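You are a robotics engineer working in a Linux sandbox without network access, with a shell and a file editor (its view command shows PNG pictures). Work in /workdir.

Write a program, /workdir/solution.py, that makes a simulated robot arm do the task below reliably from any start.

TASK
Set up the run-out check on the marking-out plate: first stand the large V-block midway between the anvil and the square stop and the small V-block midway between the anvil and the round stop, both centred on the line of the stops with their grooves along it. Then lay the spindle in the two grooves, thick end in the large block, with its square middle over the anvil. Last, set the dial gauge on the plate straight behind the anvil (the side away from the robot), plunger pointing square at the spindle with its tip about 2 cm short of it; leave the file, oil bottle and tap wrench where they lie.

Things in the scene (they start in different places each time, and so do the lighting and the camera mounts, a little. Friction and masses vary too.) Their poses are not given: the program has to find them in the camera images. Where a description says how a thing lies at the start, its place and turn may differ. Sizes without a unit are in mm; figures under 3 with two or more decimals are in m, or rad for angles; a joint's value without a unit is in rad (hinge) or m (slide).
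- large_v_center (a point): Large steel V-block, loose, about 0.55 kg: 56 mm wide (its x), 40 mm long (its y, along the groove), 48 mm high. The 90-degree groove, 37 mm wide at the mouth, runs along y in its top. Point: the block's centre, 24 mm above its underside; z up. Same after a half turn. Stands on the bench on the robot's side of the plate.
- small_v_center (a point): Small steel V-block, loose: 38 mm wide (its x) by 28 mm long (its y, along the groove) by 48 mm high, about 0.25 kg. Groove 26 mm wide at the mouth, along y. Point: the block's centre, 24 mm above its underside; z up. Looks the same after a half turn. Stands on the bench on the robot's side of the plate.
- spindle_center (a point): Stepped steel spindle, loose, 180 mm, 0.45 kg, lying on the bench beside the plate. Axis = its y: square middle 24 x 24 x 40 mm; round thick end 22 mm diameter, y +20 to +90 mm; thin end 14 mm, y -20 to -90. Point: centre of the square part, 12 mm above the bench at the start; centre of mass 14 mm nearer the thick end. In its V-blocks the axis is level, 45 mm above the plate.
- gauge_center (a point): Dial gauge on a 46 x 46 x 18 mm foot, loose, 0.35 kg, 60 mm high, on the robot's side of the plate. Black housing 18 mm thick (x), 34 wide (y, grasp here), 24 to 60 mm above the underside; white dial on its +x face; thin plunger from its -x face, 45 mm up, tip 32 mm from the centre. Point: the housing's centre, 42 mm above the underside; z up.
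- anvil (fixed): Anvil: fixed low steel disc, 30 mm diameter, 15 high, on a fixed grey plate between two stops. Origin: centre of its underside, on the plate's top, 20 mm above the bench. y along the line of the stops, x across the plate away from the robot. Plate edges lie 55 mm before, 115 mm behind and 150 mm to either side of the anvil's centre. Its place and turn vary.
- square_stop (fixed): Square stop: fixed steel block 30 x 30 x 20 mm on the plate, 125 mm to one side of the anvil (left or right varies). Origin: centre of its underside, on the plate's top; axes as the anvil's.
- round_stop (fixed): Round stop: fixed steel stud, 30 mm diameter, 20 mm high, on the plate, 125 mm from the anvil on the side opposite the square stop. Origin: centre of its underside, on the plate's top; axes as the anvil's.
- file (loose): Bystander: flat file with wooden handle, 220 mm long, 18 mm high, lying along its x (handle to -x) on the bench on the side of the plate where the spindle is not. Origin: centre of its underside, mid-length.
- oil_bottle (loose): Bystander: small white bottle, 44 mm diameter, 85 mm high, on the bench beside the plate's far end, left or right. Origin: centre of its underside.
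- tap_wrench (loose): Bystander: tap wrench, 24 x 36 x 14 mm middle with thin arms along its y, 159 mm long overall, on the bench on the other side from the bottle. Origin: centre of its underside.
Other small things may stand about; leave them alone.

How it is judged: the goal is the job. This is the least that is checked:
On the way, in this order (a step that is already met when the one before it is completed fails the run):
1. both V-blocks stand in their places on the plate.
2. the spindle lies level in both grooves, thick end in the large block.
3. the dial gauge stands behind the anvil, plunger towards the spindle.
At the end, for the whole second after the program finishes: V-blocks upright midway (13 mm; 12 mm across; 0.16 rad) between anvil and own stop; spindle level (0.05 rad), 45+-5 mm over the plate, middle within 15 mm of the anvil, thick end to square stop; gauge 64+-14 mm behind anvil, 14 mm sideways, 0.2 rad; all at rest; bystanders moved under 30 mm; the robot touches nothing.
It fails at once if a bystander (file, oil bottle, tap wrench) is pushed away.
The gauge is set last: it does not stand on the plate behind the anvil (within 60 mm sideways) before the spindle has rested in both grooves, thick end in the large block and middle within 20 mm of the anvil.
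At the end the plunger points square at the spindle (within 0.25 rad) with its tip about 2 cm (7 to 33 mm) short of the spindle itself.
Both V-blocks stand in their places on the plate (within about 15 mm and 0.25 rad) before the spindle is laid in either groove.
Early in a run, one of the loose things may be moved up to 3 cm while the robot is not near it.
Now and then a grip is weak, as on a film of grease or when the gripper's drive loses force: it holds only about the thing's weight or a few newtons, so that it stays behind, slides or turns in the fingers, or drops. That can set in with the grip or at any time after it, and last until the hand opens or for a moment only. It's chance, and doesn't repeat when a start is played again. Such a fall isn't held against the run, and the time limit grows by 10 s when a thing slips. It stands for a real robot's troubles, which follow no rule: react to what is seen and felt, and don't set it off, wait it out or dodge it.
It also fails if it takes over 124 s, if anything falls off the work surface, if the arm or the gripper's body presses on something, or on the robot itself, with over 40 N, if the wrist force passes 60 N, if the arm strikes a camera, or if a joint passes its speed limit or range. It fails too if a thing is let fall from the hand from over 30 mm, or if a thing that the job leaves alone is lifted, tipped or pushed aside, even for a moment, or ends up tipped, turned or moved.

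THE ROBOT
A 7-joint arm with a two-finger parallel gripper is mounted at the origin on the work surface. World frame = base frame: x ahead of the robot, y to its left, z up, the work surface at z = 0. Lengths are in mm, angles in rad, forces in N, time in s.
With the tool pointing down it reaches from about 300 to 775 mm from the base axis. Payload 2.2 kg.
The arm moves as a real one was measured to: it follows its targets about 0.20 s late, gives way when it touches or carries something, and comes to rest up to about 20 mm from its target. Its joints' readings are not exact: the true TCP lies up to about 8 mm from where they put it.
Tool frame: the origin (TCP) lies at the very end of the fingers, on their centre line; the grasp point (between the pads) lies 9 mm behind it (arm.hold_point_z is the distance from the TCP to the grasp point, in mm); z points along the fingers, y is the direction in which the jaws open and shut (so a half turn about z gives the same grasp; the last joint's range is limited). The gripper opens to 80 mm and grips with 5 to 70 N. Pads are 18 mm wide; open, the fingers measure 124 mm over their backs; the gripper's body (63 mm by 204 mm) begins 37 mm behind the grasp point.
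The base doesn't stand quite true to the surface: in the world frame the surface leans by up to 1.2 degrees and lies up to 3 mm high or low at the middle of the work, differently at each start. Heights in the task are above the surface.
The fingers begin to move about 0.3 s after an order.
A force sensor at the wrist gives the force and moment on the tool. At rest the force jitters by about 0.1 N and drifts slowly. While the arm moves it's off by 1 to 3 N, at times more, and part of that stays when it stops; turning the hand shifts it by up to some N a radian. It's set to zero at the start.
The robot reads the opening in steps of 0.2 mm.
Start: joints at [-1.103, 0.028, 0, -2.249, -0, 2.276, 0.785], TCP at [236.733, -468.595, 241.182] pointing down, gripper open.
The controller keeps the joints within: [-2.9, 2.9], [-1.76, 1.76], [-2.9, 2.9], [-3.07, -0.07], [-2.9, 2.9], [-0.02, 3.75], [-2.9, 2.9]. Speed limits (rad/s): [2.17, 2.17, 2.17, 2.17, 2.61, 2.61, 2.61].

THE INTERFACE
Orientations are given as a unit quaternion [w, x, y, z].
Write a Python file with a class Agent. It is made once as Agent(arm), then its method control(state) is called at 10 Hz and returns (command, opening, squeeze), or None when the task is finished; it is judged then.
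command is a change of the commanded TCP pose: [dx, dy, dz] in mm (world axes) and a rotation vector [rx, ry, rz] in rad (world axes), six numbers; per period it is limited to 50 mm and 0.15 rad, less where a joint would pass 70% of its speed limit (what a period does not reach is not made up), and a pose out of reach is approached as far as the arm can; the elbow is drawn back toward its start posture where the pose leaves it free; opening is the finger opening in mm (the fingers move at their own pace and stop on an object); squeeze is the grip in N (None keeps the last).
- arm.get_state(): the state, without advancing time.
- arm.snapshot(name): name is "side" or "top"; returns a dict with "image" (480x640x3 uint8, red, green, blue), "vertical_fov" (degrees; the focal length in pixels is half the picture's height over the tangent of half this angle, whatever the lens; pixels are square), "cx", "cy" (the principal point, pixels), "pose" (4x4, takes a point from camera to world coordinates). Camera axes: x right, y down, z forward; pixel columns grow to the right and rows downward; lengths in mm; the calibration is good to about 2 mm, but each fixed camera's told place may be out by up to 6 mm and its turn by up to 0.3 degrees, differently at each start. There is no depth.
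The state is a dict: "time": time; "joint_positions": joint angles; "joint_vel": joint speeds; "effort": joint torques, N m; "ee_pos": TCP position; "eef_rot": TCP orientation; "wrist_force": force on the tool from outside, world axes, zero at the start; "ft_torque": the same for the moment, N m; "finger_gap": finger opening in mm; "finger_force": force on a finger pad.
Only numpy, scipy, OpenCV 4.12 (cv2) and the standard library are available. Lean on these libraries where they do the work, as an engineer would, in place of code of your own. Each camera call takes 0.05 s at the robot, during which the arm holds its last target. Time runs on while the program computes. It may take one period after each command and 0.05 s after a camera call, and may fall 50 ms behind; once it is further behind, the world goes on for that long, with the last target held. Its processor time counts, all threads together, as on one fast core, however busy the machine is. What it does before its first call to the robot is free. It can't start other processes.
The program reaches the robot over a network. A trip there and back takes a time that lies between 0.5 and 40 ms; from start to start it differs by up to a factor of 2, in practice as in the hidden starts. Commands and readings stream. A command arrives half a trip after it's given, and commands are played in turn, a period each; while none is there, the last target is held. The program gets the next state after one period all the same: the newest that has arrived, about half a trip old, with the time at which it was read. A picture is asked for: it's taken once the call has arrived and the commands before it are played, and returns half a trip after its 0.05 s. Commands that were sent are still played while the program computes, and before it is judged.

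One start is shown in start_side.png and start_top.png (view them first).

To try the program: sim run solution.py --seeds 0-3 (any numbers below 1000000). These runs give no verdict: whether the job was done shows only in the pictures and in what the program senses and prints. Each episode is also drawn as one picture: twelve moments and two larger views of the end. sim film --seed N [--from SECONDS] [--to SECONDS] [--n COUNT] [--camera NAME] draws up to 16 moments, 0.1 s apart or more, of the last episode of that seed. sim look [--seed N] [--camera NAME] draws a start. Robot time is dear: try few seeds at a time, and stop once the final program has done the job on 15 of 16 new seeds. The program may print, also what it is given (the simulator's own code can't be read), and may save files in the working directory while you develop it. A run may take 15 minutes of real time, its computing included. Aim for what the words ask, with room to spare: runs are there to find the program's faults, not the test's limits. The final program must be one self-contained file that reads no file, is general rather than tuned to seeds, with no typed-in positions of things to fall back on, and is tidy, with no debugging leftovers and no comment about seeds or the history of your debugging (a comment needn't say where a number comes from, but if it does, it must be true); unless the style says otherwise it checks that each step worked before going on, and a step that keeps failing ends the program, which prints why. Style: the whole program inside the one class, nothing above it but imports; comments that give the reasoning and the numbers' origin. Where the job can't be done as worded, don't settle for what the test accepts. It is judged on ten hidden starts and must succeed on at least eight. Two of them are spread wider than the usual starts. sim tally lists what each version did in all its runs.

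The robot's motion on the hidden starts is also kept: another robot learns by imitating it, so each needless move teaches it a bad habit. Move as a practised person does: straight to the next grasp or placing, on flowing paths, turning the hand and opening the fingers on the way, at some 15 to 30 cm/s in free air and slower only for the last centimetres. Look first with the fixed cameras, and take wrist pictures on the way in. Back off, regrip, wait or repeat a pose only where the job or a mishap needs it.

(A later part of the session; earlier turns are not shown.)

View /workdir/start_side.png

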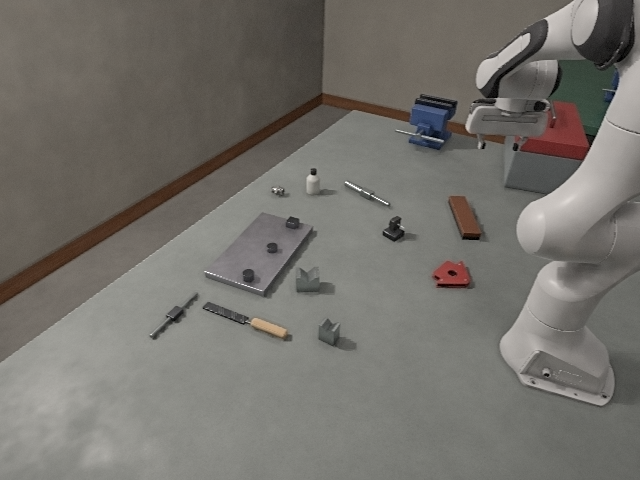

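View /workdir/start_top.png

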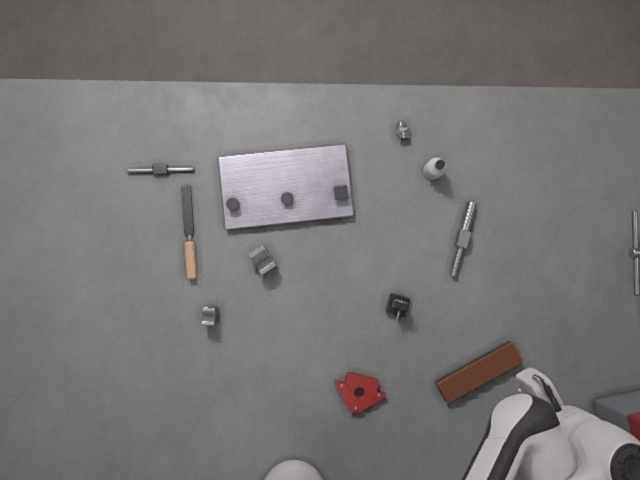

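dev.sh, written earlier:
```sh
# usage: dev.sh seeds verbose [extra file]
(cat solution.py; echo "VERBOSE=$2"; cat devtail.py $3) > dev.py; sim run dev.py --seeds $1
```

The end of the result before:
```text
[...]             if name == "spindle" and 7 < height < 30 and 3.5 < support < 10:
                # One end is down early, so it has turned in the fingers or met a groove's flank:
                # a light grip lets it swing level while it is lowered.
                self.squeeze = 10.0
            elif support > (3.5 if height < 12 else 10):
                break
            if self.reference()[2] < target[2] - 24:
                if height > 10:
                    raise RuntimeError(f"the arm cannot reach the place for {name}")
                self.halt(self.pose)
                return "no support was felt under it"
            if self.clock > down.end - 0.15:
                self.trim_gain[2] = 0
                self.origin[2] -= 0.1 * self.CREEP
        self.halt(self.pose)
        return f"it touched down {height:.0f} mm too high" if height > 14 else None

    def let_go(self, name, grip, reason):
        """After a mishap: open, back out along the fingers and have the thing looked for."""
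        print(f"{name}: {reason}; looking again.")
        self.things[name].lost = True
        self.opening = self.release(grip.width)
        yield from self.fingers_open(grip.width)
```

```bash
cd /workdir && python3 - <<'E'
s=open('solution.py').read()
def rep(a,b):
    global s
    assert s.count(a)==1,a
    s=s.replace(a,b)
a=s.index("            # After a mishap a later part may lie"); b=s.index("    def next_step")
s=s[:a]+'''            # If a block has been knocked, what lies on the plate first goes back to where it came from.
            in_the_way = [later for later in ("gauge", "spindle") if self.on_plate(self.things[later].pos)]
            if in_the_way and name in ("large", "small"):
                yield from self.transfer(in_the_way[0], self.things[in_the_way[0]].home, name)
            else:
                yield from self.transfer(name, self.goal(name), name)

'''+s[b:]
rep("After a mishap: open, back out along the fingers and have the thing looked for.","After a mishap: open the fingers and have the thing looked for.")
a=s.index("        # What has been in the hand before"); b=s.index("            if self.push()[2] > 8 or")
s=s[:a]+'''        # What has been in the hand before may lie askew, so the hand comes down on it more gently.
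        slowness, thing.handled = 2 if thing.handled else 1.25, True
        over, down = self.travel(grip.pick, self.hand_points(grip.opening), plumb=28, slowness=slowness)
        seen_from = (self.reference() - grip.pick)[:3]
        self.trim_gain = np.ones(6)
        while not self.arrived(down, 2.5):
            if self.clock > over.start:
                self.opening = grip.opening
            # The thing may be moved until the hand is near. So look just before the hand hides it
            # from above, and once more on the way down if that was from high up.
            away = (self.reference() - grip.pick)[:3]
            if np.hypot(*away[:2]) < 150 <= np.hypot(*seen_from[:2]) or (seen_from[2] > 160 and away[2] < 130):
                seen_from, was = away, thing.pos
                yield from self.look()
                moved = np.linalg.norm(thing.pos - was) > 5
                too_late = moved and self.clock > down.start and away[2] < 130
                if too_late or self.next_step() != step or any(t.lost for t in self.things.values()):
                    self.halt(self.reference())
                    return None
                old, grip = grip, self.choose_grip(name, goal, None if moved else grip)
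                change = grip.pick - old.pick
                swerve = self.stroke(change, self.clock, max(self.duration(change), over.end - self.clock))
                if moved and self.clock < down.start:
                    delay = max(0.0, swerve.end - over.end)
                    down.start, down.end = down.start + delay, down.end + delay
'''+s[b:]
rep("""        radial, height, sideways, tilt = self.GIVE @ np.r_[out, up, self.heading, self.load, 1]
        turn = wanted[3] - bearing
        return np.r_[radial * outward + sideways * leftward + (0, 0, height), 0, tilt * np.cos(turn), tilt * np.sin(turn)]
""","""        radial, height, sideways, tilt = self.GIVE @ np.r_[out, up, self.heading, self.load, 1]
        shift, turn = radial * outward + sideways * leftward + (0, 0, height), wanted[3] - bearing
        return np.r_[shift, 0, tilt * np.cos(turn), tilt * np.sin(turn)]
""")
rep("""            fits = [self.refine(name, views, self.best(
                name, views, fit.pos, self.yawed([-0.1, 0, 0.1]) @ fit.rot, self.grid(2, 2, (-6, -3, 0, 3, 6)), True), 2)
                for fit in sorted(fits, key=lambda fit: -fit.score)[:3]]
            fit = max(fits, key=lambda fit: fit.score)
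""","""            turns, shifts = self.yawed([-0.1, 0, 0.1]), self.grid(2, 2, (-6, -3, 0, 3, 6))
            fits = [self.refine(name, views, self.best(name, views, fit.pos, turns @ fit.rot, shifts, True), 2)
                    for fit in sorted(fits, key=lambda fit: -fit.score)[:3]]
            fit = max(fits, key=lambda fit: fit.score)
""")
rep("""                points = fit.pos + end * axis * np.linspace(30, 84, 22)[:, None, None, None] + across * offsets[..., None]
""","""                along = end * np.linspace(30, 84, 22)[:, None, None, None]
                points = fit.pos + axis * along + across * offsets[..., None]
""")
rep("""            shifts = np.array([(-sight[1] * a, sight[0] * a, z) for a in range(-6, 7) for z in np.arange(-14, 14.1, 0.7)])
""","""            shifts = np.array([(-sight[1] * a, sight[0] * a, z)
                               for a, z in product(range(-6, 7), np.arange(-14, 14.1, 0.7))])
""")
rep("""            np.add.at(stencil, tuple(np.rint(points[shows, :2] / self.CELL).astype(int).T), -along ** 2 / (abs(along) + 1e-6))
""","""            cells = tuple(np.rint(points[shows, :2] / self.CELL).astype(int).T)
            np.add.at(stencil, cells, -along ** 2 / (abs(along) + 1e-6))
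""")
rep("""        slope = cv2.merge([cv2.Sobel(grey, cv2.CV_32F, *d) / scale for d in ((1, 0), (0, 1))]).view(np.complex64)[..., 0]
""","""        slopes = [cv2.Sobel(grey, cv2.CV_32F, *order) / scale for order in ((1, 0), (0, 1))]
        slope = cv2.merge(slopes).view(np.complex64)[..., 0]
""")
open('solution.py','w').write(s)
open('far.py','w').write("Agent.EASY_REACH=715.0\n")
E
awk 'length>120{print FILENAME":"FNR": "length}' solution.py; bash dev.sh 2 1 far.py | cut -c1-140; python3 t2.py 35; python3 t3.py 35
```

```text
seed 2: ran (32.85 s, 0.63 s of it while the program computed)
  peaks (forces smoothed over 0.04 s; joint_speed as a share of its limit): {'wrist_N': 5.93, 'joint_speed': 0.58}
  printed:
    Done: blocks, spindle and gauge were each seen in place.
    LOG 35 slow steps [(0.0, 0.98)]
    0.1 survey {'plate': ([702.0, -68.0], -0.17), 'spindle': ([617.0, -362.0], -1.36), 'large': ([569.0, -127.0], 0.18), 'gauge': ([414.0, 1
    0.1  grip large (0, -1, 0) 80.0 room 11 [-1.39, 0.0, 0.0] [-1.74, 0.0, 0.0]
    0.1 travel up 0 0.1s over 0.0-2.8 down -214 1.7-3.2
    2.5 look at [ 474. -222.  237.] v [190. 182. -16.] fix [4.5 5.4] [1.4] {'disc': ('t', 0.92), 'pads': (0.56, array([0.9, 0.3, 1.4])), 'sp
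    2.5 ! moved spindle [10.5 27.1  0. ] ('ts', 0.43)
    2.5  grip large (0, -1, 0) 80.0 room 10 [-1.37, 0.0, 0.0] [-1.74, 0.0, 0.0]
    3.4 look at [ 563. -130.  136.] v [  52.   46. -249.] fix [4.5 6.3] [] {'disc': ('t', 0.94), 'pads': (0.37, array([0. , 0. , 2.8])), 'sp
    3.4  grip large (0, -1, 0) 80.0 room 10 [-1.37, 0.0, 0.0] [-1.74, 0.0, 0.0]
    4.5 look at [ 573. -127.   26.] v [ 4. -2.  1.] fix [5.5 6.6] [] {'disc': ('t', 0.88), 'pads': (0.3, array([0.9, 0.5, 2.1])), 'spindle':
    4.9  held large gap 55.7 off [ 2.6 -0.6  1.4]
    4.9 travel up 40 0.5s over 0.1-0.9 down -10 0.6-0.9
    6.7 down [ 1.6 -1.1 -0. ] gap 55.7
    7.0 look at [ 693. -132.   47.] v [ 0. -0.  0.] fix [5.4 6.5] [] {'disc': ('t', 0.87), 'pads': (0.32, array([-4.2, -2.7, -3.5])), 'spind
    7.1  grip small (0, 1, 1) 72 room 24 [-1.71, 0.0, 0.0] [-1.74, 0.0, 0.0]
    7.1 travel up 40 0.5s over 0.1-2.2 down -60 1.8-2.5
    8.6 look at [533.  23.  89.] v [-192.  167.   12.] fix [4.8 5.6] [] {'disc': ('t', 0.93), 'pads': (0.42, array([0. , 0. , 0.7])), 'spind
    8.6  grip small (0, 1, 1) 72 room 25 [-1.71, 0.0, 0.0] [-1.74, 0.0, 0.0]
    10.4 look at [444. 112.  26.] v [-0. -0. -0.] fix [3.7 5.8] [] {'disc': ('t', 0.92), 'pads': (0.41, array([0. , 0. , 1.4])), 'spindle': 
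    10.9  held small gap 37.7 off [ 0.1  0.5 -1. ]
    10.9 travel up 37 0.5s over 0.1-1.8 down -10 1.5-1.8
    13.5 down [ 1.9 -0.9 -1. ] gap 37.7
    13.8 look at [714.  -7.  45.] v [-0.  0. -0.] fix [4.6 6.3] [] {'disc': ('t', 0.88), 'pads': (0.25, array([-3.9, -3.1, -4.2])), 'spindle
    13.9  grip spindle (0, 1, 0) 58 room 23 [0.21, 0.0, 0.0] [-1.74, 0.0, 0.0]
    13.9 travel up 40 0.5s over 0.1-2.9 down -79 2.4-3.3
    15.7 look at [ 665. -197.   86.] v [ -45. -157.    5.] fix [5.8 6.9] [1.4] {'disc': ('t', 0.88), 'pads': (0.48, array([ 0.9,  0.5, -0. ]
    15.7  grip spindle (0, 1, 0) 58 room 23 [0.21, 0.0, 0.0] [-1.74, 0.0, 0.0]
    17.9 look at [ 641. -336.    5.] v [-0. -1. -1.] fix [7.2 4.9] [] {'disc': ('t', 0.88), 'large': ('ts', 0.34), 'gauge': ('ts', 0.47), 'b
    18.4  held spindle gap 23.6 off [ 4.5 -2.6 -1.3]
    18.4 travel up 94 0.7s over 0.1-2.9 down -30 2.5-3.0
    21.9 down [ 0.6  1.7 -0. ] gap 23.6
    22.2 look at [702. -80.  61.] v [ 1.  1. -0.] fix [5.2 5.9] [] {'disc': ('t', 0.84), 'pads': (0.27, array([-4.1, -2.9, -4.2])), 'gauge':
    22.4  grip gauge (0, -1, 0) 68 room 16 [-0.37, -0.25, -0.0] [-0.17, -0.25, -0.0]
    22.4 travel up 40 0.5s over 0.1-2.4 down -68 1.9-2.7
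    24.0 look at [513.  95. 103.] v [-227.  178.    9.] fix [4.3 6. ] [3.5] {'disc': ('t', 0.91), 'pads': (0.61, array([-0.9, -0.5,  2.1])),
    24.0  grip gauge (0, -1, 0) 68 room 16 [-0.37, -0.25, -0.0] [-0.17, -0.25, -0.0]
    26.2 look at [418. 190.  33.] v [3. 5. 3.] fix None [] {'spindle': ('ts', 0.34), 'bottle': ('ts', 0.6)}
    26.7  held gauge gap 33.7 off [5.  2.6 0.4]
    26.7 travel up 97 0.7s over 0.1-2.7 down -70 2.1-2.8
    30.0 down [ 0.4 -0.3  0.4] gap 33.7
    30.3 look at [772. -80.  53.] v [-0. -0.  0.] fix None [] {'spindle': ('s', 0.37), 'bottle': ('ts', 0.62)}
    31.5 look at [770. -81. 150.] v [-25.   3. -35.] fix None [] {'spindle': ('s', 0.32), 'gauge': ('s', 0.37), 'bottle': ('ts', 0.59)}
    END large [ 1.7 -0.9] 0.00 | small [2.3 1.3] 0.00 | spindle [2.3 1.8] -0.00 | gauge [ 2.5 -0.3] 0.00
seed 2 drawn, picture: /workdir/pics/film_78_2.png
1 run
35 op80 jaw -0.8 (rad -1.6 tan  1.5 yaw -0.00) end -0.7
   op72 jaw -3.5 (rad -3.2 tan  1.4 yaw -0.01) end -0.1
   op58 jaw  1.5 (rad -2.1 tan  0.3 yaw 0.01) end -1.5
35 [3.3 3.2 4.9] []
```

```bash
cd /workdir && python3 - <<'E'
s=open('solution.py').read()
a=s.index("                moved = np.linalg.norm(thing.pos - was) > 5"); b=s.index("                swerve = self.stroke(")
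s=s[:a]+'''                moved = np.linalg.norm(thing.pos - was) > 5
                old, grip = grip, self.choose_grip(name, goal, None if moved else grip)
                change = grip.pick - old.pick
                # The fingertips reach the thing's top some 0.45 s before the end of the stroke.
                too_late = moved and down.start < self.clock and self.clock + self.duration(change) > down.end - 0.45
                if too_late or self.next_step() != step or any(t.lost for t in self.things.values()):
                    self.halt(self.reference())
                    return None
'''+s[b:]
open('solution.py','w').write(s)
E
python3 off.py | tail -1; awk 'length>120' solution.py; sim run solution.py --seeds 100-103
```

```text
39 4.54s thick 1.0 bottle 1 | la (0, -1, 0) op80 room 25 | sm (0, -1, 0) op72 room 27 | sp (0, 1, 0) op58 room 22 | ga (0, -1, 0) op68 room 26 reach 642
seed 100: ran (35.15 s, 0.92 s of it while the program computed)
  peaks (forces smoothed over 0.04 s; joint_speed as a share of its limit): {'wrist_N': 7.3, 'joint_speed': 0.56}
  printed:
    large: it slipped out of the fingers; looking again.
    Done: blocks, spindle and gauge were each seen in place.
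seed 101: ran (36.37 s, 1.32 s of it while the program computed)
  peaks (forces smoothed over 0.04 s; joint_speed as a share of its limit): {'wrist_N': 17.84, 'joint_speed': 0.59}
  printed:
    gauge: it slipped out of the fingers; looking again.
    Done: blocks, spindle and gauge were each seen in place.
seed 102: ran (32.24 s, 0.83 s of it while the program computed)
  peaks (forces smoothed over 0.04 s; joint_speed as a share of its limit): {'wrist_N': 7.11, 'joint_speed': 0.6}
  printed:
    Done: blocks, spindle and gauge were each seen in place.
seed 103: ran (35.23 s, 0.93 s of it while the program computed)
  peaks (forces smoothed over 0.04 s; joint_speed as a share of its limit): {'wrist_N': 6.7, 'joint_speed': 0.56}
  printed:
    large: it slipped out of the fingers; looking again.
    Done: blocks, spindle and gauge were each seen in place.
seed 100 drawn, picture: /workdir/pics/film_82_100.png
seed 101 drawn, picture: /workdir/pics/film_82_101.png
seed 102 drawn, picture: /workdir/pics/film_82_102.png
seed 103 drawn, picture: /workdir/pics/film_82_103.png
4 run
```

```bash
cd /workdir && cat > ends.py <<'E'
import cv2,sys,glob,numpy as np,os
t=[]
for s in sys.argv[1:]:
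    f=max(glob.glob('pics/film_*_%s.png'%s),key=os.path.getmtime); im=cv2.imread(f)
    a=im[675+100:675+290,150:420]; b=im[675+130:675+320,600+140:600+410]
    x=np.vstack([cv2.resize(cv2.convertScaleAbs(c,alpha=1.25),None,fx=1.8,fy=1.8,interpolation=cv2.INTER_CUBIC) for c in (a,b)]); cv2.putText(x,s,(4,20),0,.7,(0,255,255),2); t.append(x)
cv2.imwrite('pics/t0.png',np.vstack([np.hstack(t[i:i+4]) for i in range(0,len(t),4)]))
E
python3 ends.py 100 101 102 103
```

View /workdir/pics/t0.png

View /workdir/pics/film_82_101.png

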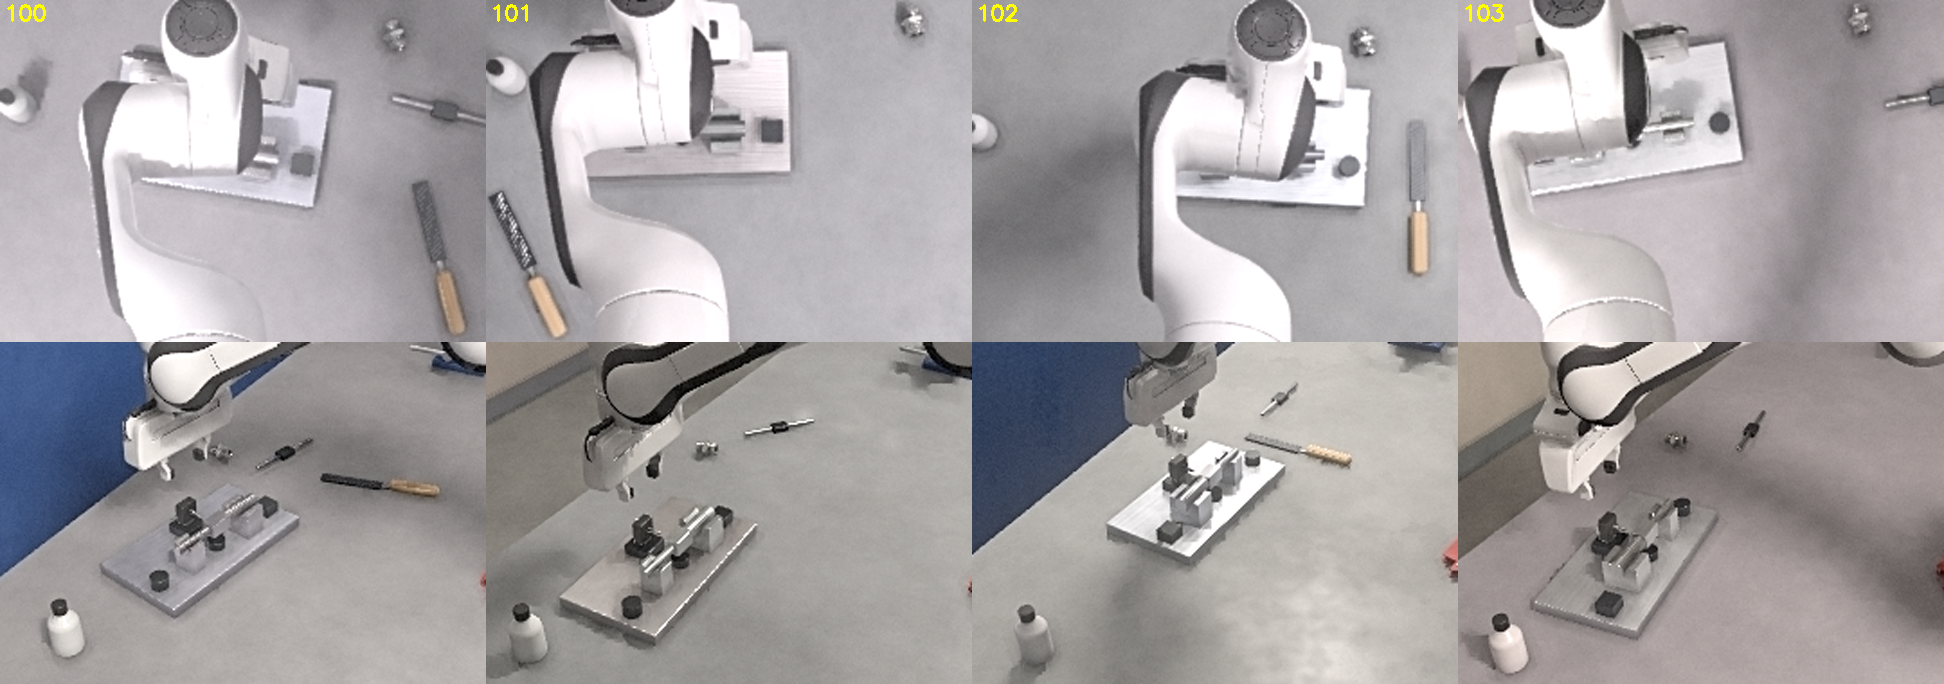

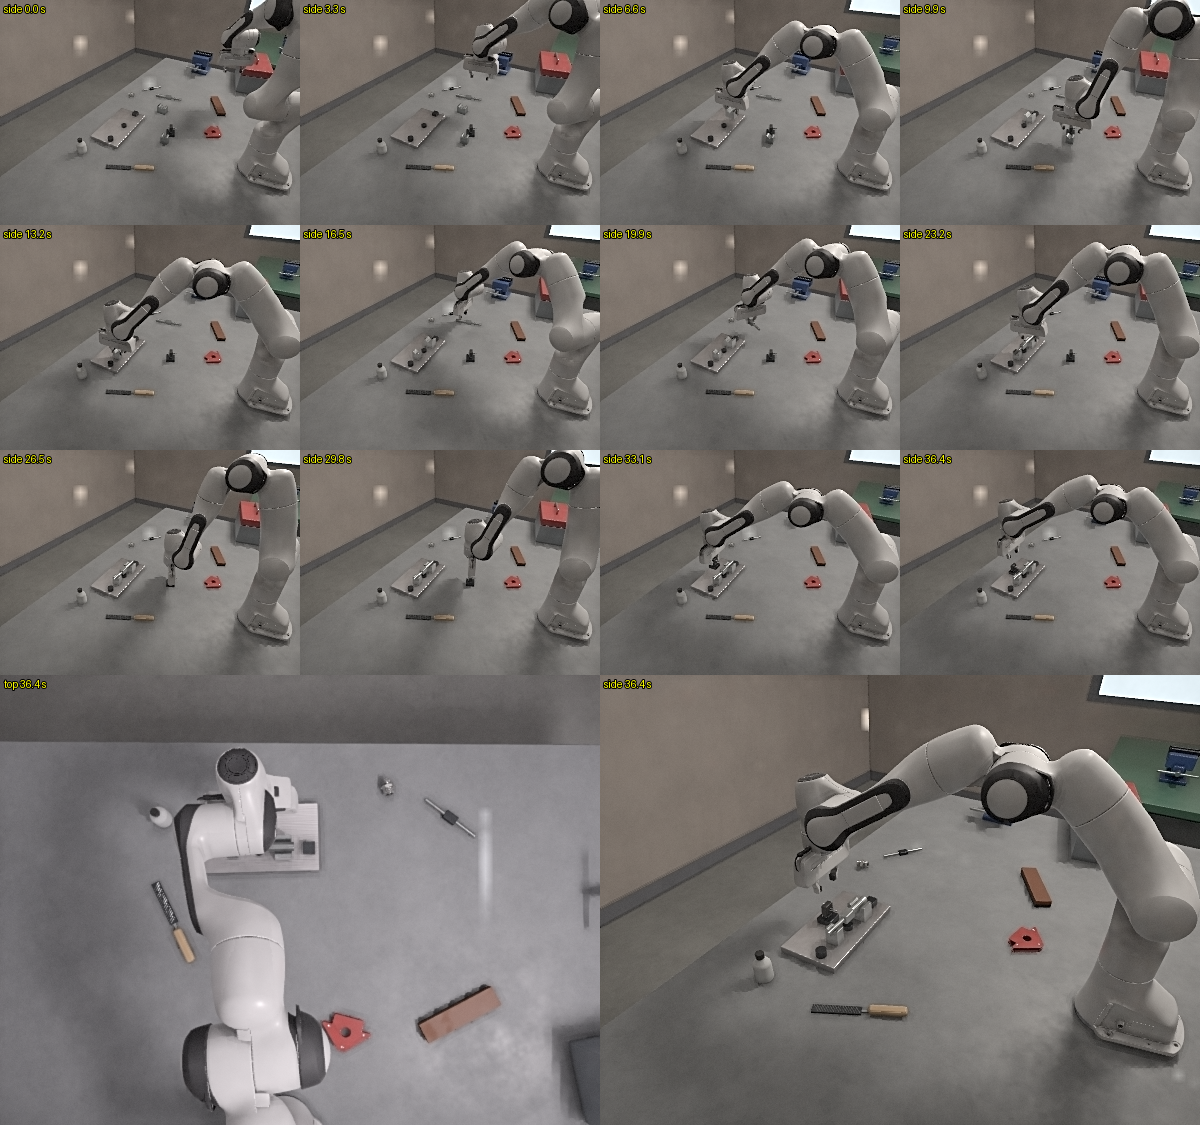

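```bash
cd /workdir && sim run solution.py --seeds 104-107 | grep -v drawn; python3 ends.py 104 105 106 107
```

View /workdir/pics/t0.png

```text
seed 104: ran (34.88 s, 0.9 s of it while the program computed)
  peaks (forces smoothed over 0.04 s; joint_speed as a share of its limit): {'wrist_N': 7.17, 'joint_speed': 0.6}
  printed:
    Done: blocks, spindle and gauge were each seen in place.
seed 105: ran (32.95 s, 0.87 s of it while the program computed)
  peaks (forces smoothed over 0.04 s; joint_speed as a share of its limit): {'wrist_N': 7.3, 'joint_speed': 0.59}
  printed:
    Done: blocks, spindle and gauge were each seen in place.
seed 106: ran (30.92 s, 0.82 s of it while the program computed)
  peaks (forces smoothed over 0.04 s; joint_speed as a share of its limit): {'wrist_N': 6.97, 'joint_speed': 0.6}
  printed:
    Done: blocks, spindle and gauge were each seen in place.
seed 107: ran (29.46 s, 0.86 s of it while the program computed)
  peaks (forces smoothed over 0.04 s; joint_speed as a share of its limit): {'wrist_N': 6.77, 'joint_speed': 0.59}
  printed:
    Done: blocks, spindle and gauge were each seen in place.
4 run
```

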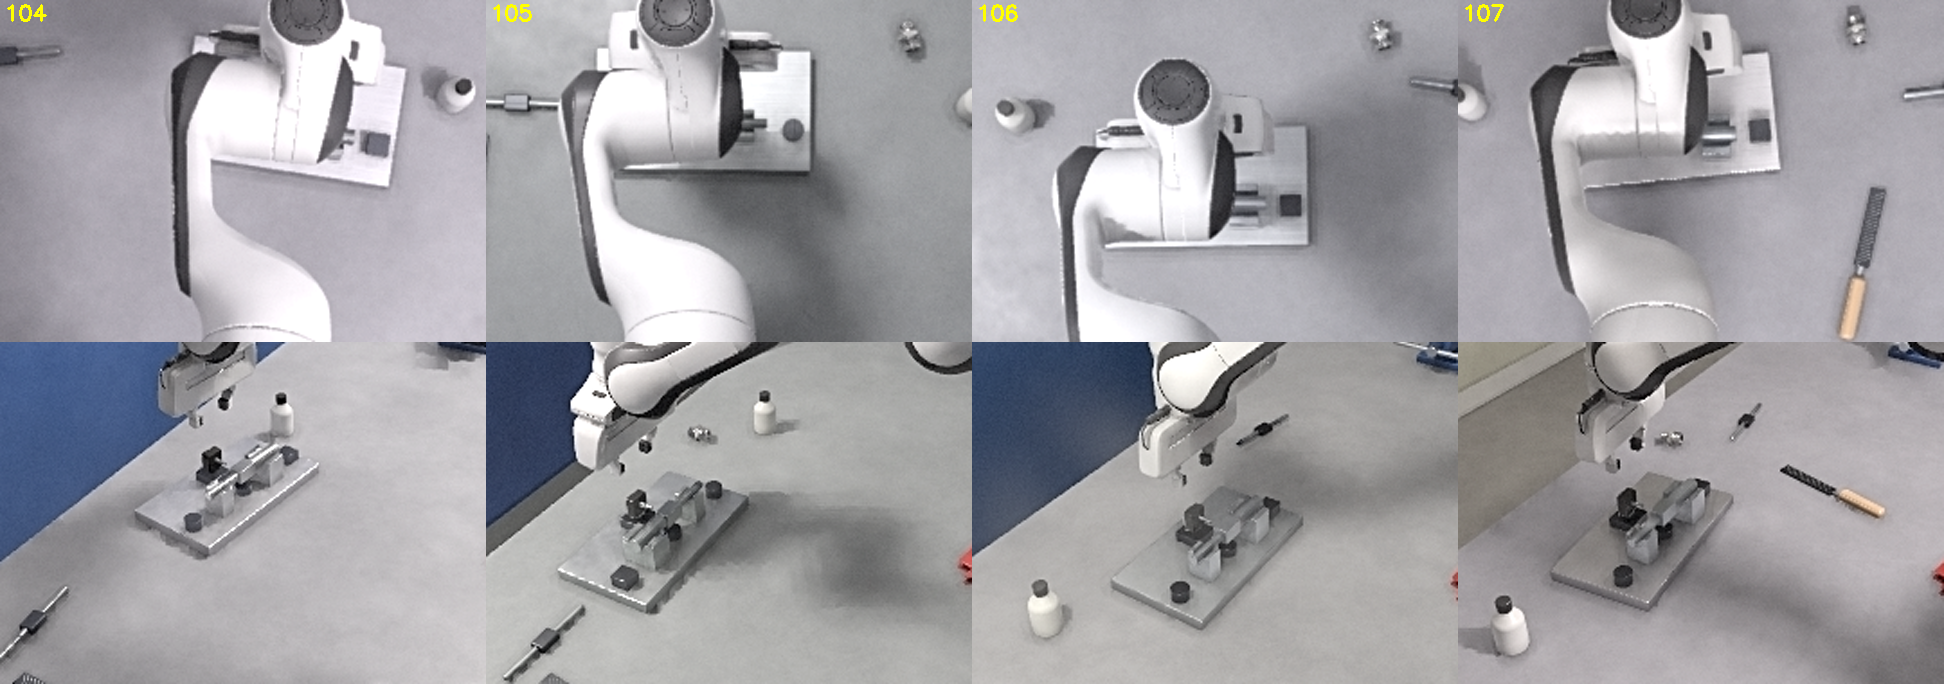

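```bash
cd /workdir && sim run solution.py --seeds 108-111 | grep -v drawn; python3 ends.py 108 109 110 111
```

View /workdir/pics/t0.png

```text
seed 108: ran (34.22 s, 0.9 s of it while the program computed)
  peaks (forces smoothed over 0.04 s; joint_speed as a share of its limit): {'wrist_N': 8.13, 'joint_speed': 0.59}
  printed:
    gauge: it slipped out of the fingers; looking again.
    Done: blocks, spindle and gauge were each seen in place.
seed 109: ran (31.43 s, 0.72 s of it while the program computed)
  peaks (forces smoothed over 0.04 s; joint_speed as a share of its limit): {'wrist_N': 7.08, 'joint_speed': 0.6}
  printed:
    Done: blocks, spindle and gauge were each seen in place.
seed 110: ran (39.16 s, 1.04 s of it while the program computed)
  peaks (forces smoothed over 0.04 s; joint_speed as a share of its limit): {'wrist_N': 9.41, 'joint_speed': 0.52}
  printed:
    spindle: it slipped out of the fingers; looking again.
    spindle: it slipped out of the fingers; looking again.
    Done: blocks, spindle and gauge were each seen in place.
seed 111: ran (30.18 s, 0.97 s of it while the program computed)
  peaks (forces smoothed over 0.04 s; joint_speed as a share of its limit): {'wrist_N': 6.15, 'joint_speed': 0.59}
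  printed:
    Done: blocks, spindle and gauge were each seen in place.
4 run
```

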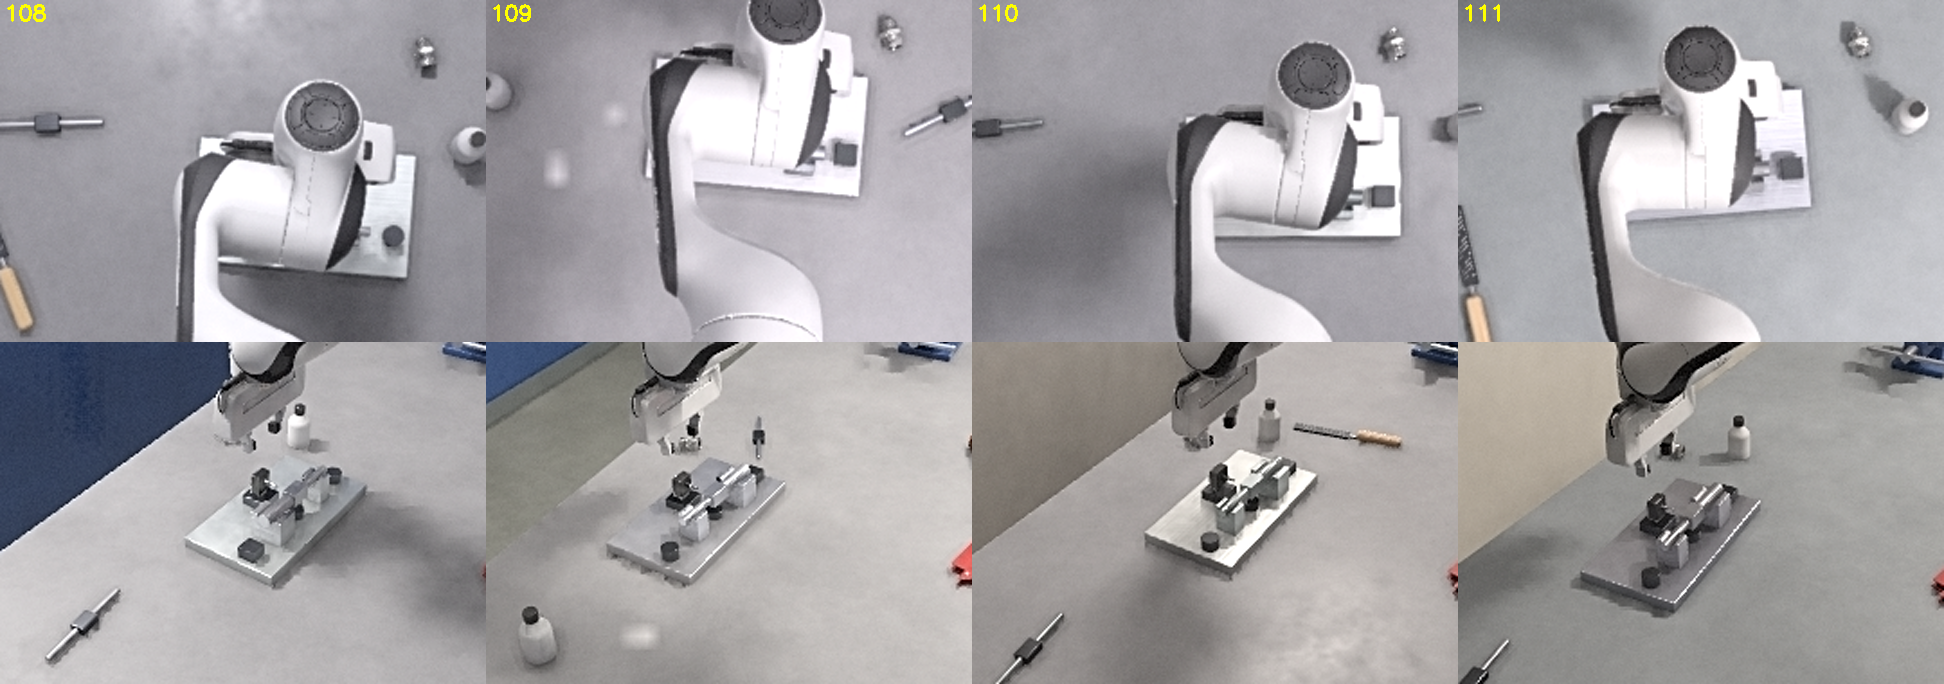

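```bash
cd /workdir && sim film --seed 110 --from 16.5 --to 26 --n 16 --camera side; sim tally | tail -2
```

```text
picture: /workdir/pics/part_0_110.png
version 16, dev.py: 1 runs, on seeds 2; peak wrist force 6 N, highest fall 0 mm, largest shift of a thing to be left alone 0 mm
version 17, solution.py as it stands: 12 runs, on seeds 100-111; peak wrist force 18 N, highest fall 0 mm, largest shift of a thing to be left alone 0 mm
```

View /workdir/pics/part_0_110.png

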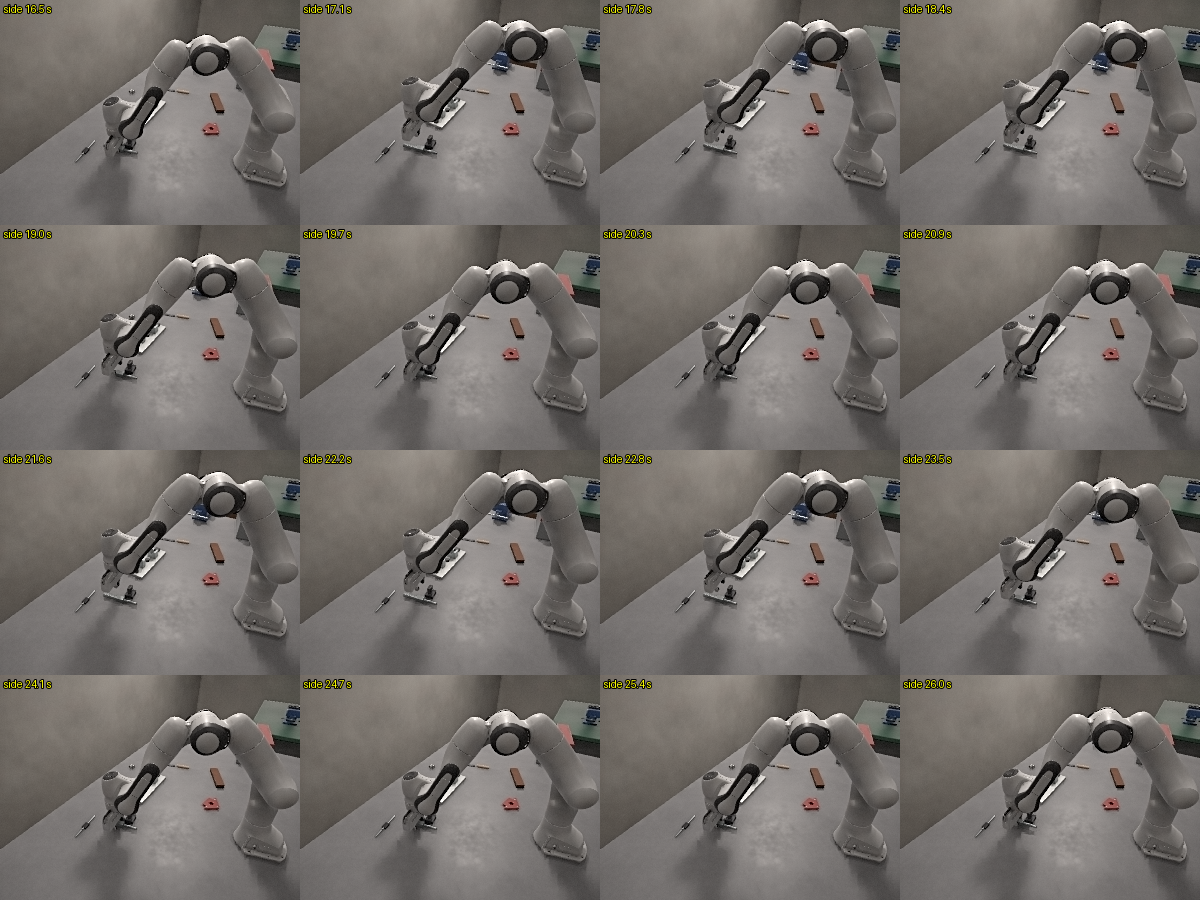

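```bash
cd /workdir && bash dev.sh 110 0 | cut -c1-160; sim run solution.py --seeds 112-115 | grep -v drawn; python3 ends.py 112 113 114 115
```

View /workdir/pics/t0.png

```text
seed 110: ran (30.33 s, 0.94 s of it while the program computed)
  peaks (forces smoothed over 0.04 s; joint_speed as a share of its limit): {'wrist_N': 8.6, 'joint_speed': 0.52}
  printed:
    Done: blocks, spindle and gauge were each seen in place.
    LOG 36 slow steps [(0.0, 1.41)]
    6.4 down [-3.2 -0.9  2.6] gap 55.9
    6.7 ! moved spindle [-12.4 -21.    0. ] ('ts', 0.51)
    9.5 ! moved large [-2.8  3.8  0. ] ('t', 0.55)
    11.9 down [2.  0.7 2.3] gap 37.9
    12.3 ! tight grip spindle (0, 1, 0) 58 room 3 [0.2, 0.0, 0.0] [-1.63, 0.0, 0.0]
    13.8 ! tight grip spindle (0, 1, 0) 58 room 3 [0.2, 0.0, 0.0] [-1.63, 0.0, 0.0]
    19.9 down [0.5 0.6 1.6] gap 23.8
    27.5 down [ 0.1 -1.   2. ] gap 33.7
    END large [-4.6  4.8] 0.00 | small [0.6 3.5] -0.03 | spindle [-3.6 -2.3] 0.01 | gauge [-1.9 -1. ] 0.00
seed 110 drawn, picture: /workdir/pics/film_91_110.png
1 run
seed 112: ran (37.77 s, 1.07 s of it while the program computed)
  peaks (forces smoothed over 0.04 s; joint_speed as a share of its limit): {'wrist_N': 7.71, 'joint_speed': 0.54}
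  printed:
    large: it slipped out of the fingers; looking again.
    Done: blocks, spindle and gauge were each seen in place.
seed 113: ran (36.98 s, 0.86 s of it while the program computed)
  peaks (forces smoothed over 0.04 s; joint_speed as a share of its limit): {'wrist_N': 6.28, 'joint_speed': 0.61}
  printed:
    small: it slipped out of the fingers; looking again.
    Done: blocks, spindle and gauge were each seen in place.
seed 114: ran (31.2 s, 0.88 s of it while the program computed)
  peaks (forces smoothed over 0.04 s; joint_speed as a share of its limit): {'wrist_N': 6.85, 'joint_speed': 0.59}
  printed:
    Done: blocks, spindle and gauge were each seen in place.
seed 115: ran (36.76 s, 0.71 s of it while the program computed)
  peaks (forces smoothed over 0.04 s; joint_speed as a share of its limit): {'wrist_N': 7.96, 'joint_speed': 0.58}
  printed:
    large: it slipped out of the fingers; looking again.
    Done: blocks, spindle and gauge were each seen in place.
4 run
```

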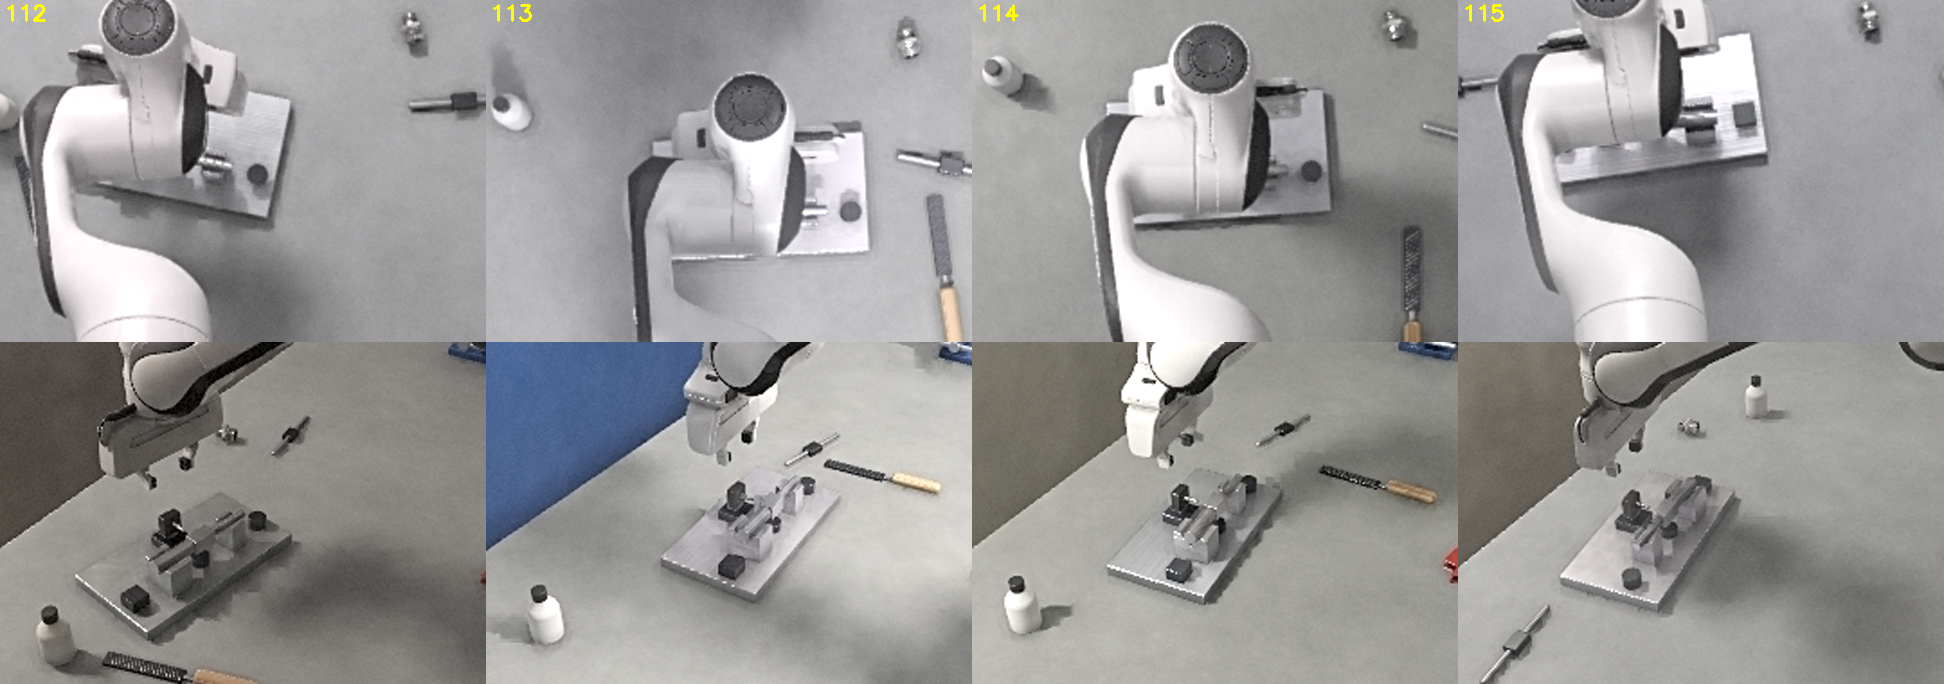

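```bash
cd /workdir && python3 - <<'E'
import cv2,glob,os,numpy as np
t=[]
for s,(x,y) in ((112,(108,118)),(114,(135,100))):
    im=cv2.imread(max(glob.glob('pics/film_*_%d.png'%s),key=os.path.getmtime)); c=im[805+y-45:805+y+45,740+x-55:740+x+55]
    t.append(cv2.resize(cv2.convertScaleAbs(c,alpha=1.7),None,fx=7,fy=7,interpolation=cv2.INTER_CUBIC))
cv2.imwrite('pics/t0.png',np.hstack(t))
E
sim tally | tail -10; grep -n -i -E "seed|debug|open\(|pickle|TODO" solution.py; wc -l solution.py; sed -n 1,112p solution.py
```

View /workdir/pics/t0.png

```text
version 9, dev.py: 6 runs, on seeds 4-9; peak wrist force 14 N, highest fall 0 mm, largest shift of a thing to be left alone 0 mm
version 10, dev.py: 3 runs, on seeds 40-42; peak wrist force 48 N, highest fall 52 mm, largest shift of a thing to be left alone 0 mm
version 11, dev.py: 3 runs, on seeds 40-42; peak wrist force 23 N, highest fall 48 mm, largest shift of a thing to be left alone 17 mm
version 12, dev.py: 3 runs, on seeds 40-42; peak wrist force 11 N, highest fall 48 mm, largest shift of a thing to be left alone 0 mm
version 13, dev.py: 2 runs, on seeds 40-41; peak wrist force 10 N, highest fall 67 mm, largest shift of a thing to be left alone 0 mm
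version 14, dev.py: 4 runs, on seeds 43-46; peak wrist force 19 N, highest fall 0 mm, largest shift of a thing to be left alone 0 mm
version 15, dev.py: 4 runs, on seeds 47-50; peak wrist force 8 N, highest fall 0 mm, largest shift of a thing to be left alone 0 mm
version 16, dev.py: 1 runs, on seeds 2; peak wrist force 6 N, highest fall 0 mm, largest shift of a thing to be left alone 0 mm
version 17, solution.py as it stands: 16 runs, on seeds 100-115; peak wrist force 18 N, highest fall 0 mm, largest shift of a thing to be left alone 0 mm
version 18, dev.py: 1 runs, on seeds 110; peak wrist force 9 N, highest fall 0 mm, largest shift of a thing to be left alone 0 mm
215:        yield from self.fingers_open(grip.width)
303:        yield from self.fingers_open(grip.width)
316:    def fingers_open(self, width):
1075 solution.py
from itertools import product
from types import SimpleNamespace as Record

import cv2
import numpy as np
from scipy import fft, ndimage, optimize
from scipy.spatial.transform import Rotation


class Agent:
    """Sets up the run-out check: large V-block, small V-block, spindle, dial gauge.

    Seeing: steel on a grey bench has no colour of its own, so things are found by matching the
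    edges of their known shapes in both fixed cameras.
    Frame: all is planned in the "scene frame", which is the top camera's as told, with the plate's
    top at z = 20. The side camera and the arm are both measured into that frame, so the errors of
    the camera mounts and of the joint readings drop out.
    Moving: a move is a sum of overlapping minimum-jerk strokes (up, over, down).
    The job is a generator that yields once per control period. Units: mm, rad, N, s.
    """

    ORDER = ("large", "small", "spindle", "gauge")
    # Each thing as boxes (centre, full size) about its own centre, from the task's dimensions.
    # The gauge's centre is taken at half its height.
    BOXES = {
        "large": [((0, 0, 0), (56, 40, 48))],
        "small": [((0, 0, 0), (38, 28, 48))],
        "spindle": [((0, 0, 0), (24, 40, 24)), ((0, 55, 0), (22, 70, 22)), ((0, -55, 0), (14, 70, 14))],
        "gauge": [((0, 0, -21), (46, 46, 18)), ((0, 0, 9), (18, 34, 42)), ((-20, 0, 15), (24, 5, 5))],
        "bottle": [((0, 0, 0), (44, 44, 85))],
        "plate": [((30, 0, -10), (170, 300, 20)), ((0, 0, 7.5), (30, 30, 15)),
                  ((0, 125, 10), (30, 30, 20)), ((0, -125, 10), (30, 30, 20))],
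    }
    # Ways to hold a thing: (its axis along the jaws, width, a point in its frame, how far the TCP
    # goes past that point, cost in s).
    # Blocks: high, so that they hang from the pads and the fingertips pass over the plate, the
    # stops and the file; along the groove only if crowded, as the groove takes part of that face.
    # Spindle: on the square, 10 mm toward the centre of mass, with the fingertips 10 mm off the
    # bench, as the hand's height can be out by 6 mm; other places only if crowded.
    GRIPS = {
        "large": [(0, 56, (0, 0, 2), 0, 0), (1, 40, (0, 0, -2), 0, 0.8)],
        "small": [(0, 38, (0, 0, 2), 0, 0), (1, 28, (0, 0, 0), 0, 0.8)],
        "spindle": [(0, 24, (0, y, 0), depth, 0.05 * (10 - y) + 0.1 * (2 - depth))
                    for y in (10, 0, -8) for depth in (2, -2)],
        "gauge": [(1, 34, (0, 0, 2), 0, 0)],
    }
    # For a toppled thing: as deep as keeps its corners off the gripper's body, 46 mm behind the TCP.
    TOPPLED_GRIPS = {
        "large": [(0, 56, (0, 0, 0), 5, 0), (1, 40, (0, 0, 0), 5, 0)],
        "small": [(0, 38, (0, 0, 0), 4, 0), (1, 28, (0, 0, 0), 4, 0)],
        "gauge": [(1, 34, (0, 0, 8), 7, 0), (0, 46, (0, 0, -21), -4, 0)],
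    }
    SQUEEZE = 50.0      # some ten times the heaviest part's weight
    ATTEMPTS = 6        # grasps per thing before the program gives up; righting one can take three
    SPEED = 320.0       # peak of a stroke; its mean is 1 / 1.875 of that
    TURN_SPEED = 1.3    # peak, under the limit of 0.15 rad per period
    EASY_REACH = 750.0  # with the hand straight down, the arm reaches about 775
    CREEP = 25.0        # speed while feeling for the touch-down
    # Share of a step of the target that the arm covers in each later period, fitted to logged moves.
    ARM_RESPONSE = np.array([0.08, 0.23, 0.41, 0.31, 0.07, -0.05, -0.05])
    # Joint friction and the load hold the hand back by up to 18 mm. Fitted to logged moves.
    # Rows: the hand's offset outward, upward, leftward (mm) and in tilt (rad). Columns: the step
    # outward and upward (mm per period); the last direction (+-1) of travel outward, upward,
    # outward-minus-upward and leftward; the load (N); 1.
    GIVE = np.array([[-0.51, 0.15, -0.9, 1.0, -4.2, 0.0, -0.6, -1.4],
                     [0.24, -0.39, -0.8, 0.1, 3.4, 0.0, -1.9, -1.3],
                     [0.0, 0.0, 0.0, 0.0, 0.0, -0.5, 0.0, -2.2],
                     [-0.0006, 0.0, -0.0039, -0.0095, -0.0038, 0.0, 0.002, 0.0137]])
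    WEIGHT = {"large": 5.4, "small": 2.5, "spindle": 4.4, "gauge": 3.4}
    # The dark disc on top of the wrist. Its radius and distance behind the TCP are measured in the
    # pictures; its offsets from the tool's axis are set by where placed parts were seen to land.
    DISC_RADIUS, DISC_BEHIND, DISC_OUTWARD, DISC_LEFT = 33.4, 291.0, 3.3, -2.8
    MATCH = 0.36        # edge score: in both views a true fit is mostly 0.4 to 0.7, a false one less
    TRACE = 0.2         # a thing on the shiny plate can be this faint, and bare bench scores less
    # The top picture is redrawn on this grid (x rows, y columns), which spans the arm's reach.
    MAP_CORNER, MAP_SHAPE, CELL = np.array([150.0, -576.0]), (256, 384), 3.0
    DOWN = np.diag([1.0, -1.0, -1.0])   # the tool's orientation when its three angles are zero

    def __init__(self, arm):
        cv2.setNumThreads(1)
        self.arm = arm
        self.shapes = self.build_shapes()
        self.stencils = {name: self.build_stencils(name) for name in ("plate", "spindle")}
        # Per thing: pos, rot, lost (its place is not known), unseen (set down, not yet seen there).
        self.things = {}
        self.side_fix = np.zeros(6)     # shift and turn of the side camera
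        self.lean = np.zeros(2)         # slope of the bench
        self.hand_fixes = []            # (where, scene xy minus reported xy) of the TCP
        self.height_fixes = []          # scene z minus reported z of the TCP
        self.state = self.pose = None
        self.clock = 0.0
        self.strokes = []
        self.trim = np.zeros(6)         # where the hand is minus where its commands should put it
        self.fix = np.zeros(6)          # the camera's correction, as far as it is applied yet
        self.heading = np.zeros(4)      # last directions of travel (see GIVE)
        self.load = 0.0
        self.force_zero = np.zeros(3)
        self.opening, self.squeeze = 80.0, self.SQUEEZE
        self.job = self.run()

    def control(self, state):
        # Paths run on a clock of periods, so that time spent on pictures is not made up in a jump.
        self.clock += 0.1
        self.read(state)
        try:
            next(self.job)
        except StopIteration:
            return None
        except RuntimeError as reason:
            print(f"Stopped: {reason}.")
            return None
        return self.command(), self.opening, self.squeeze
```

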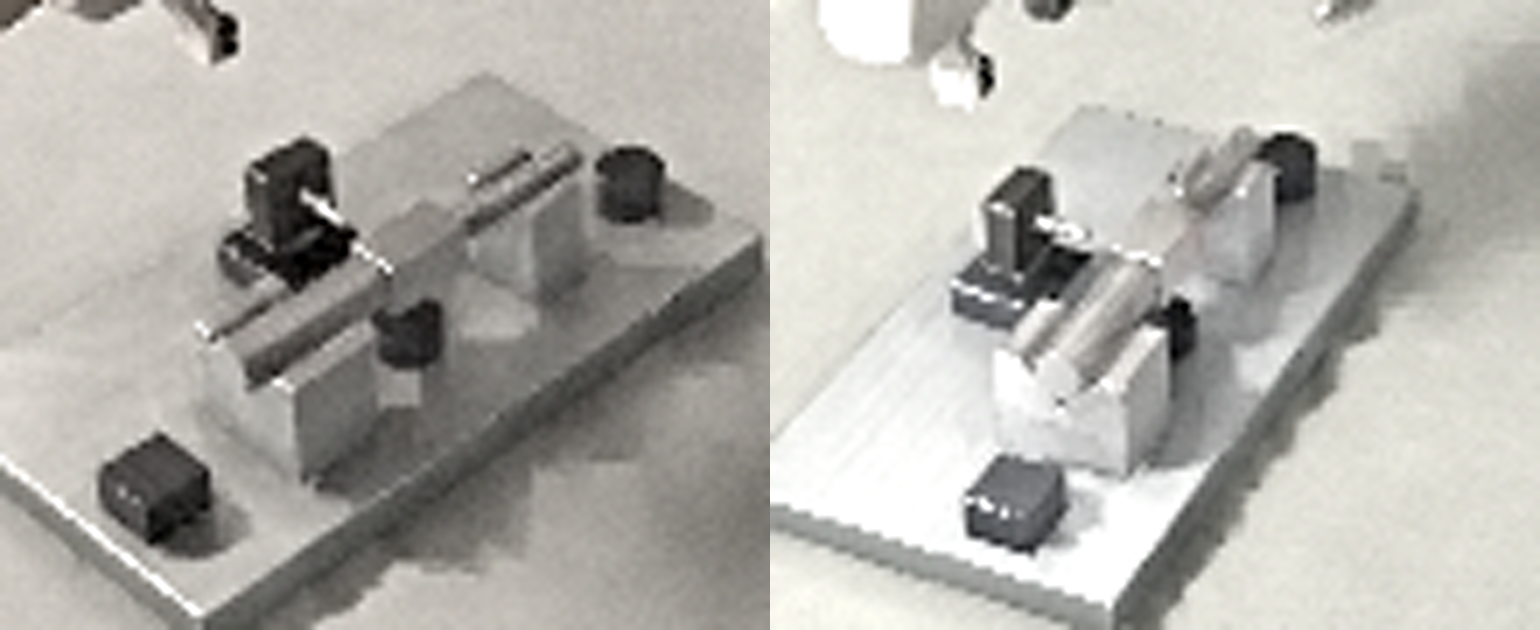

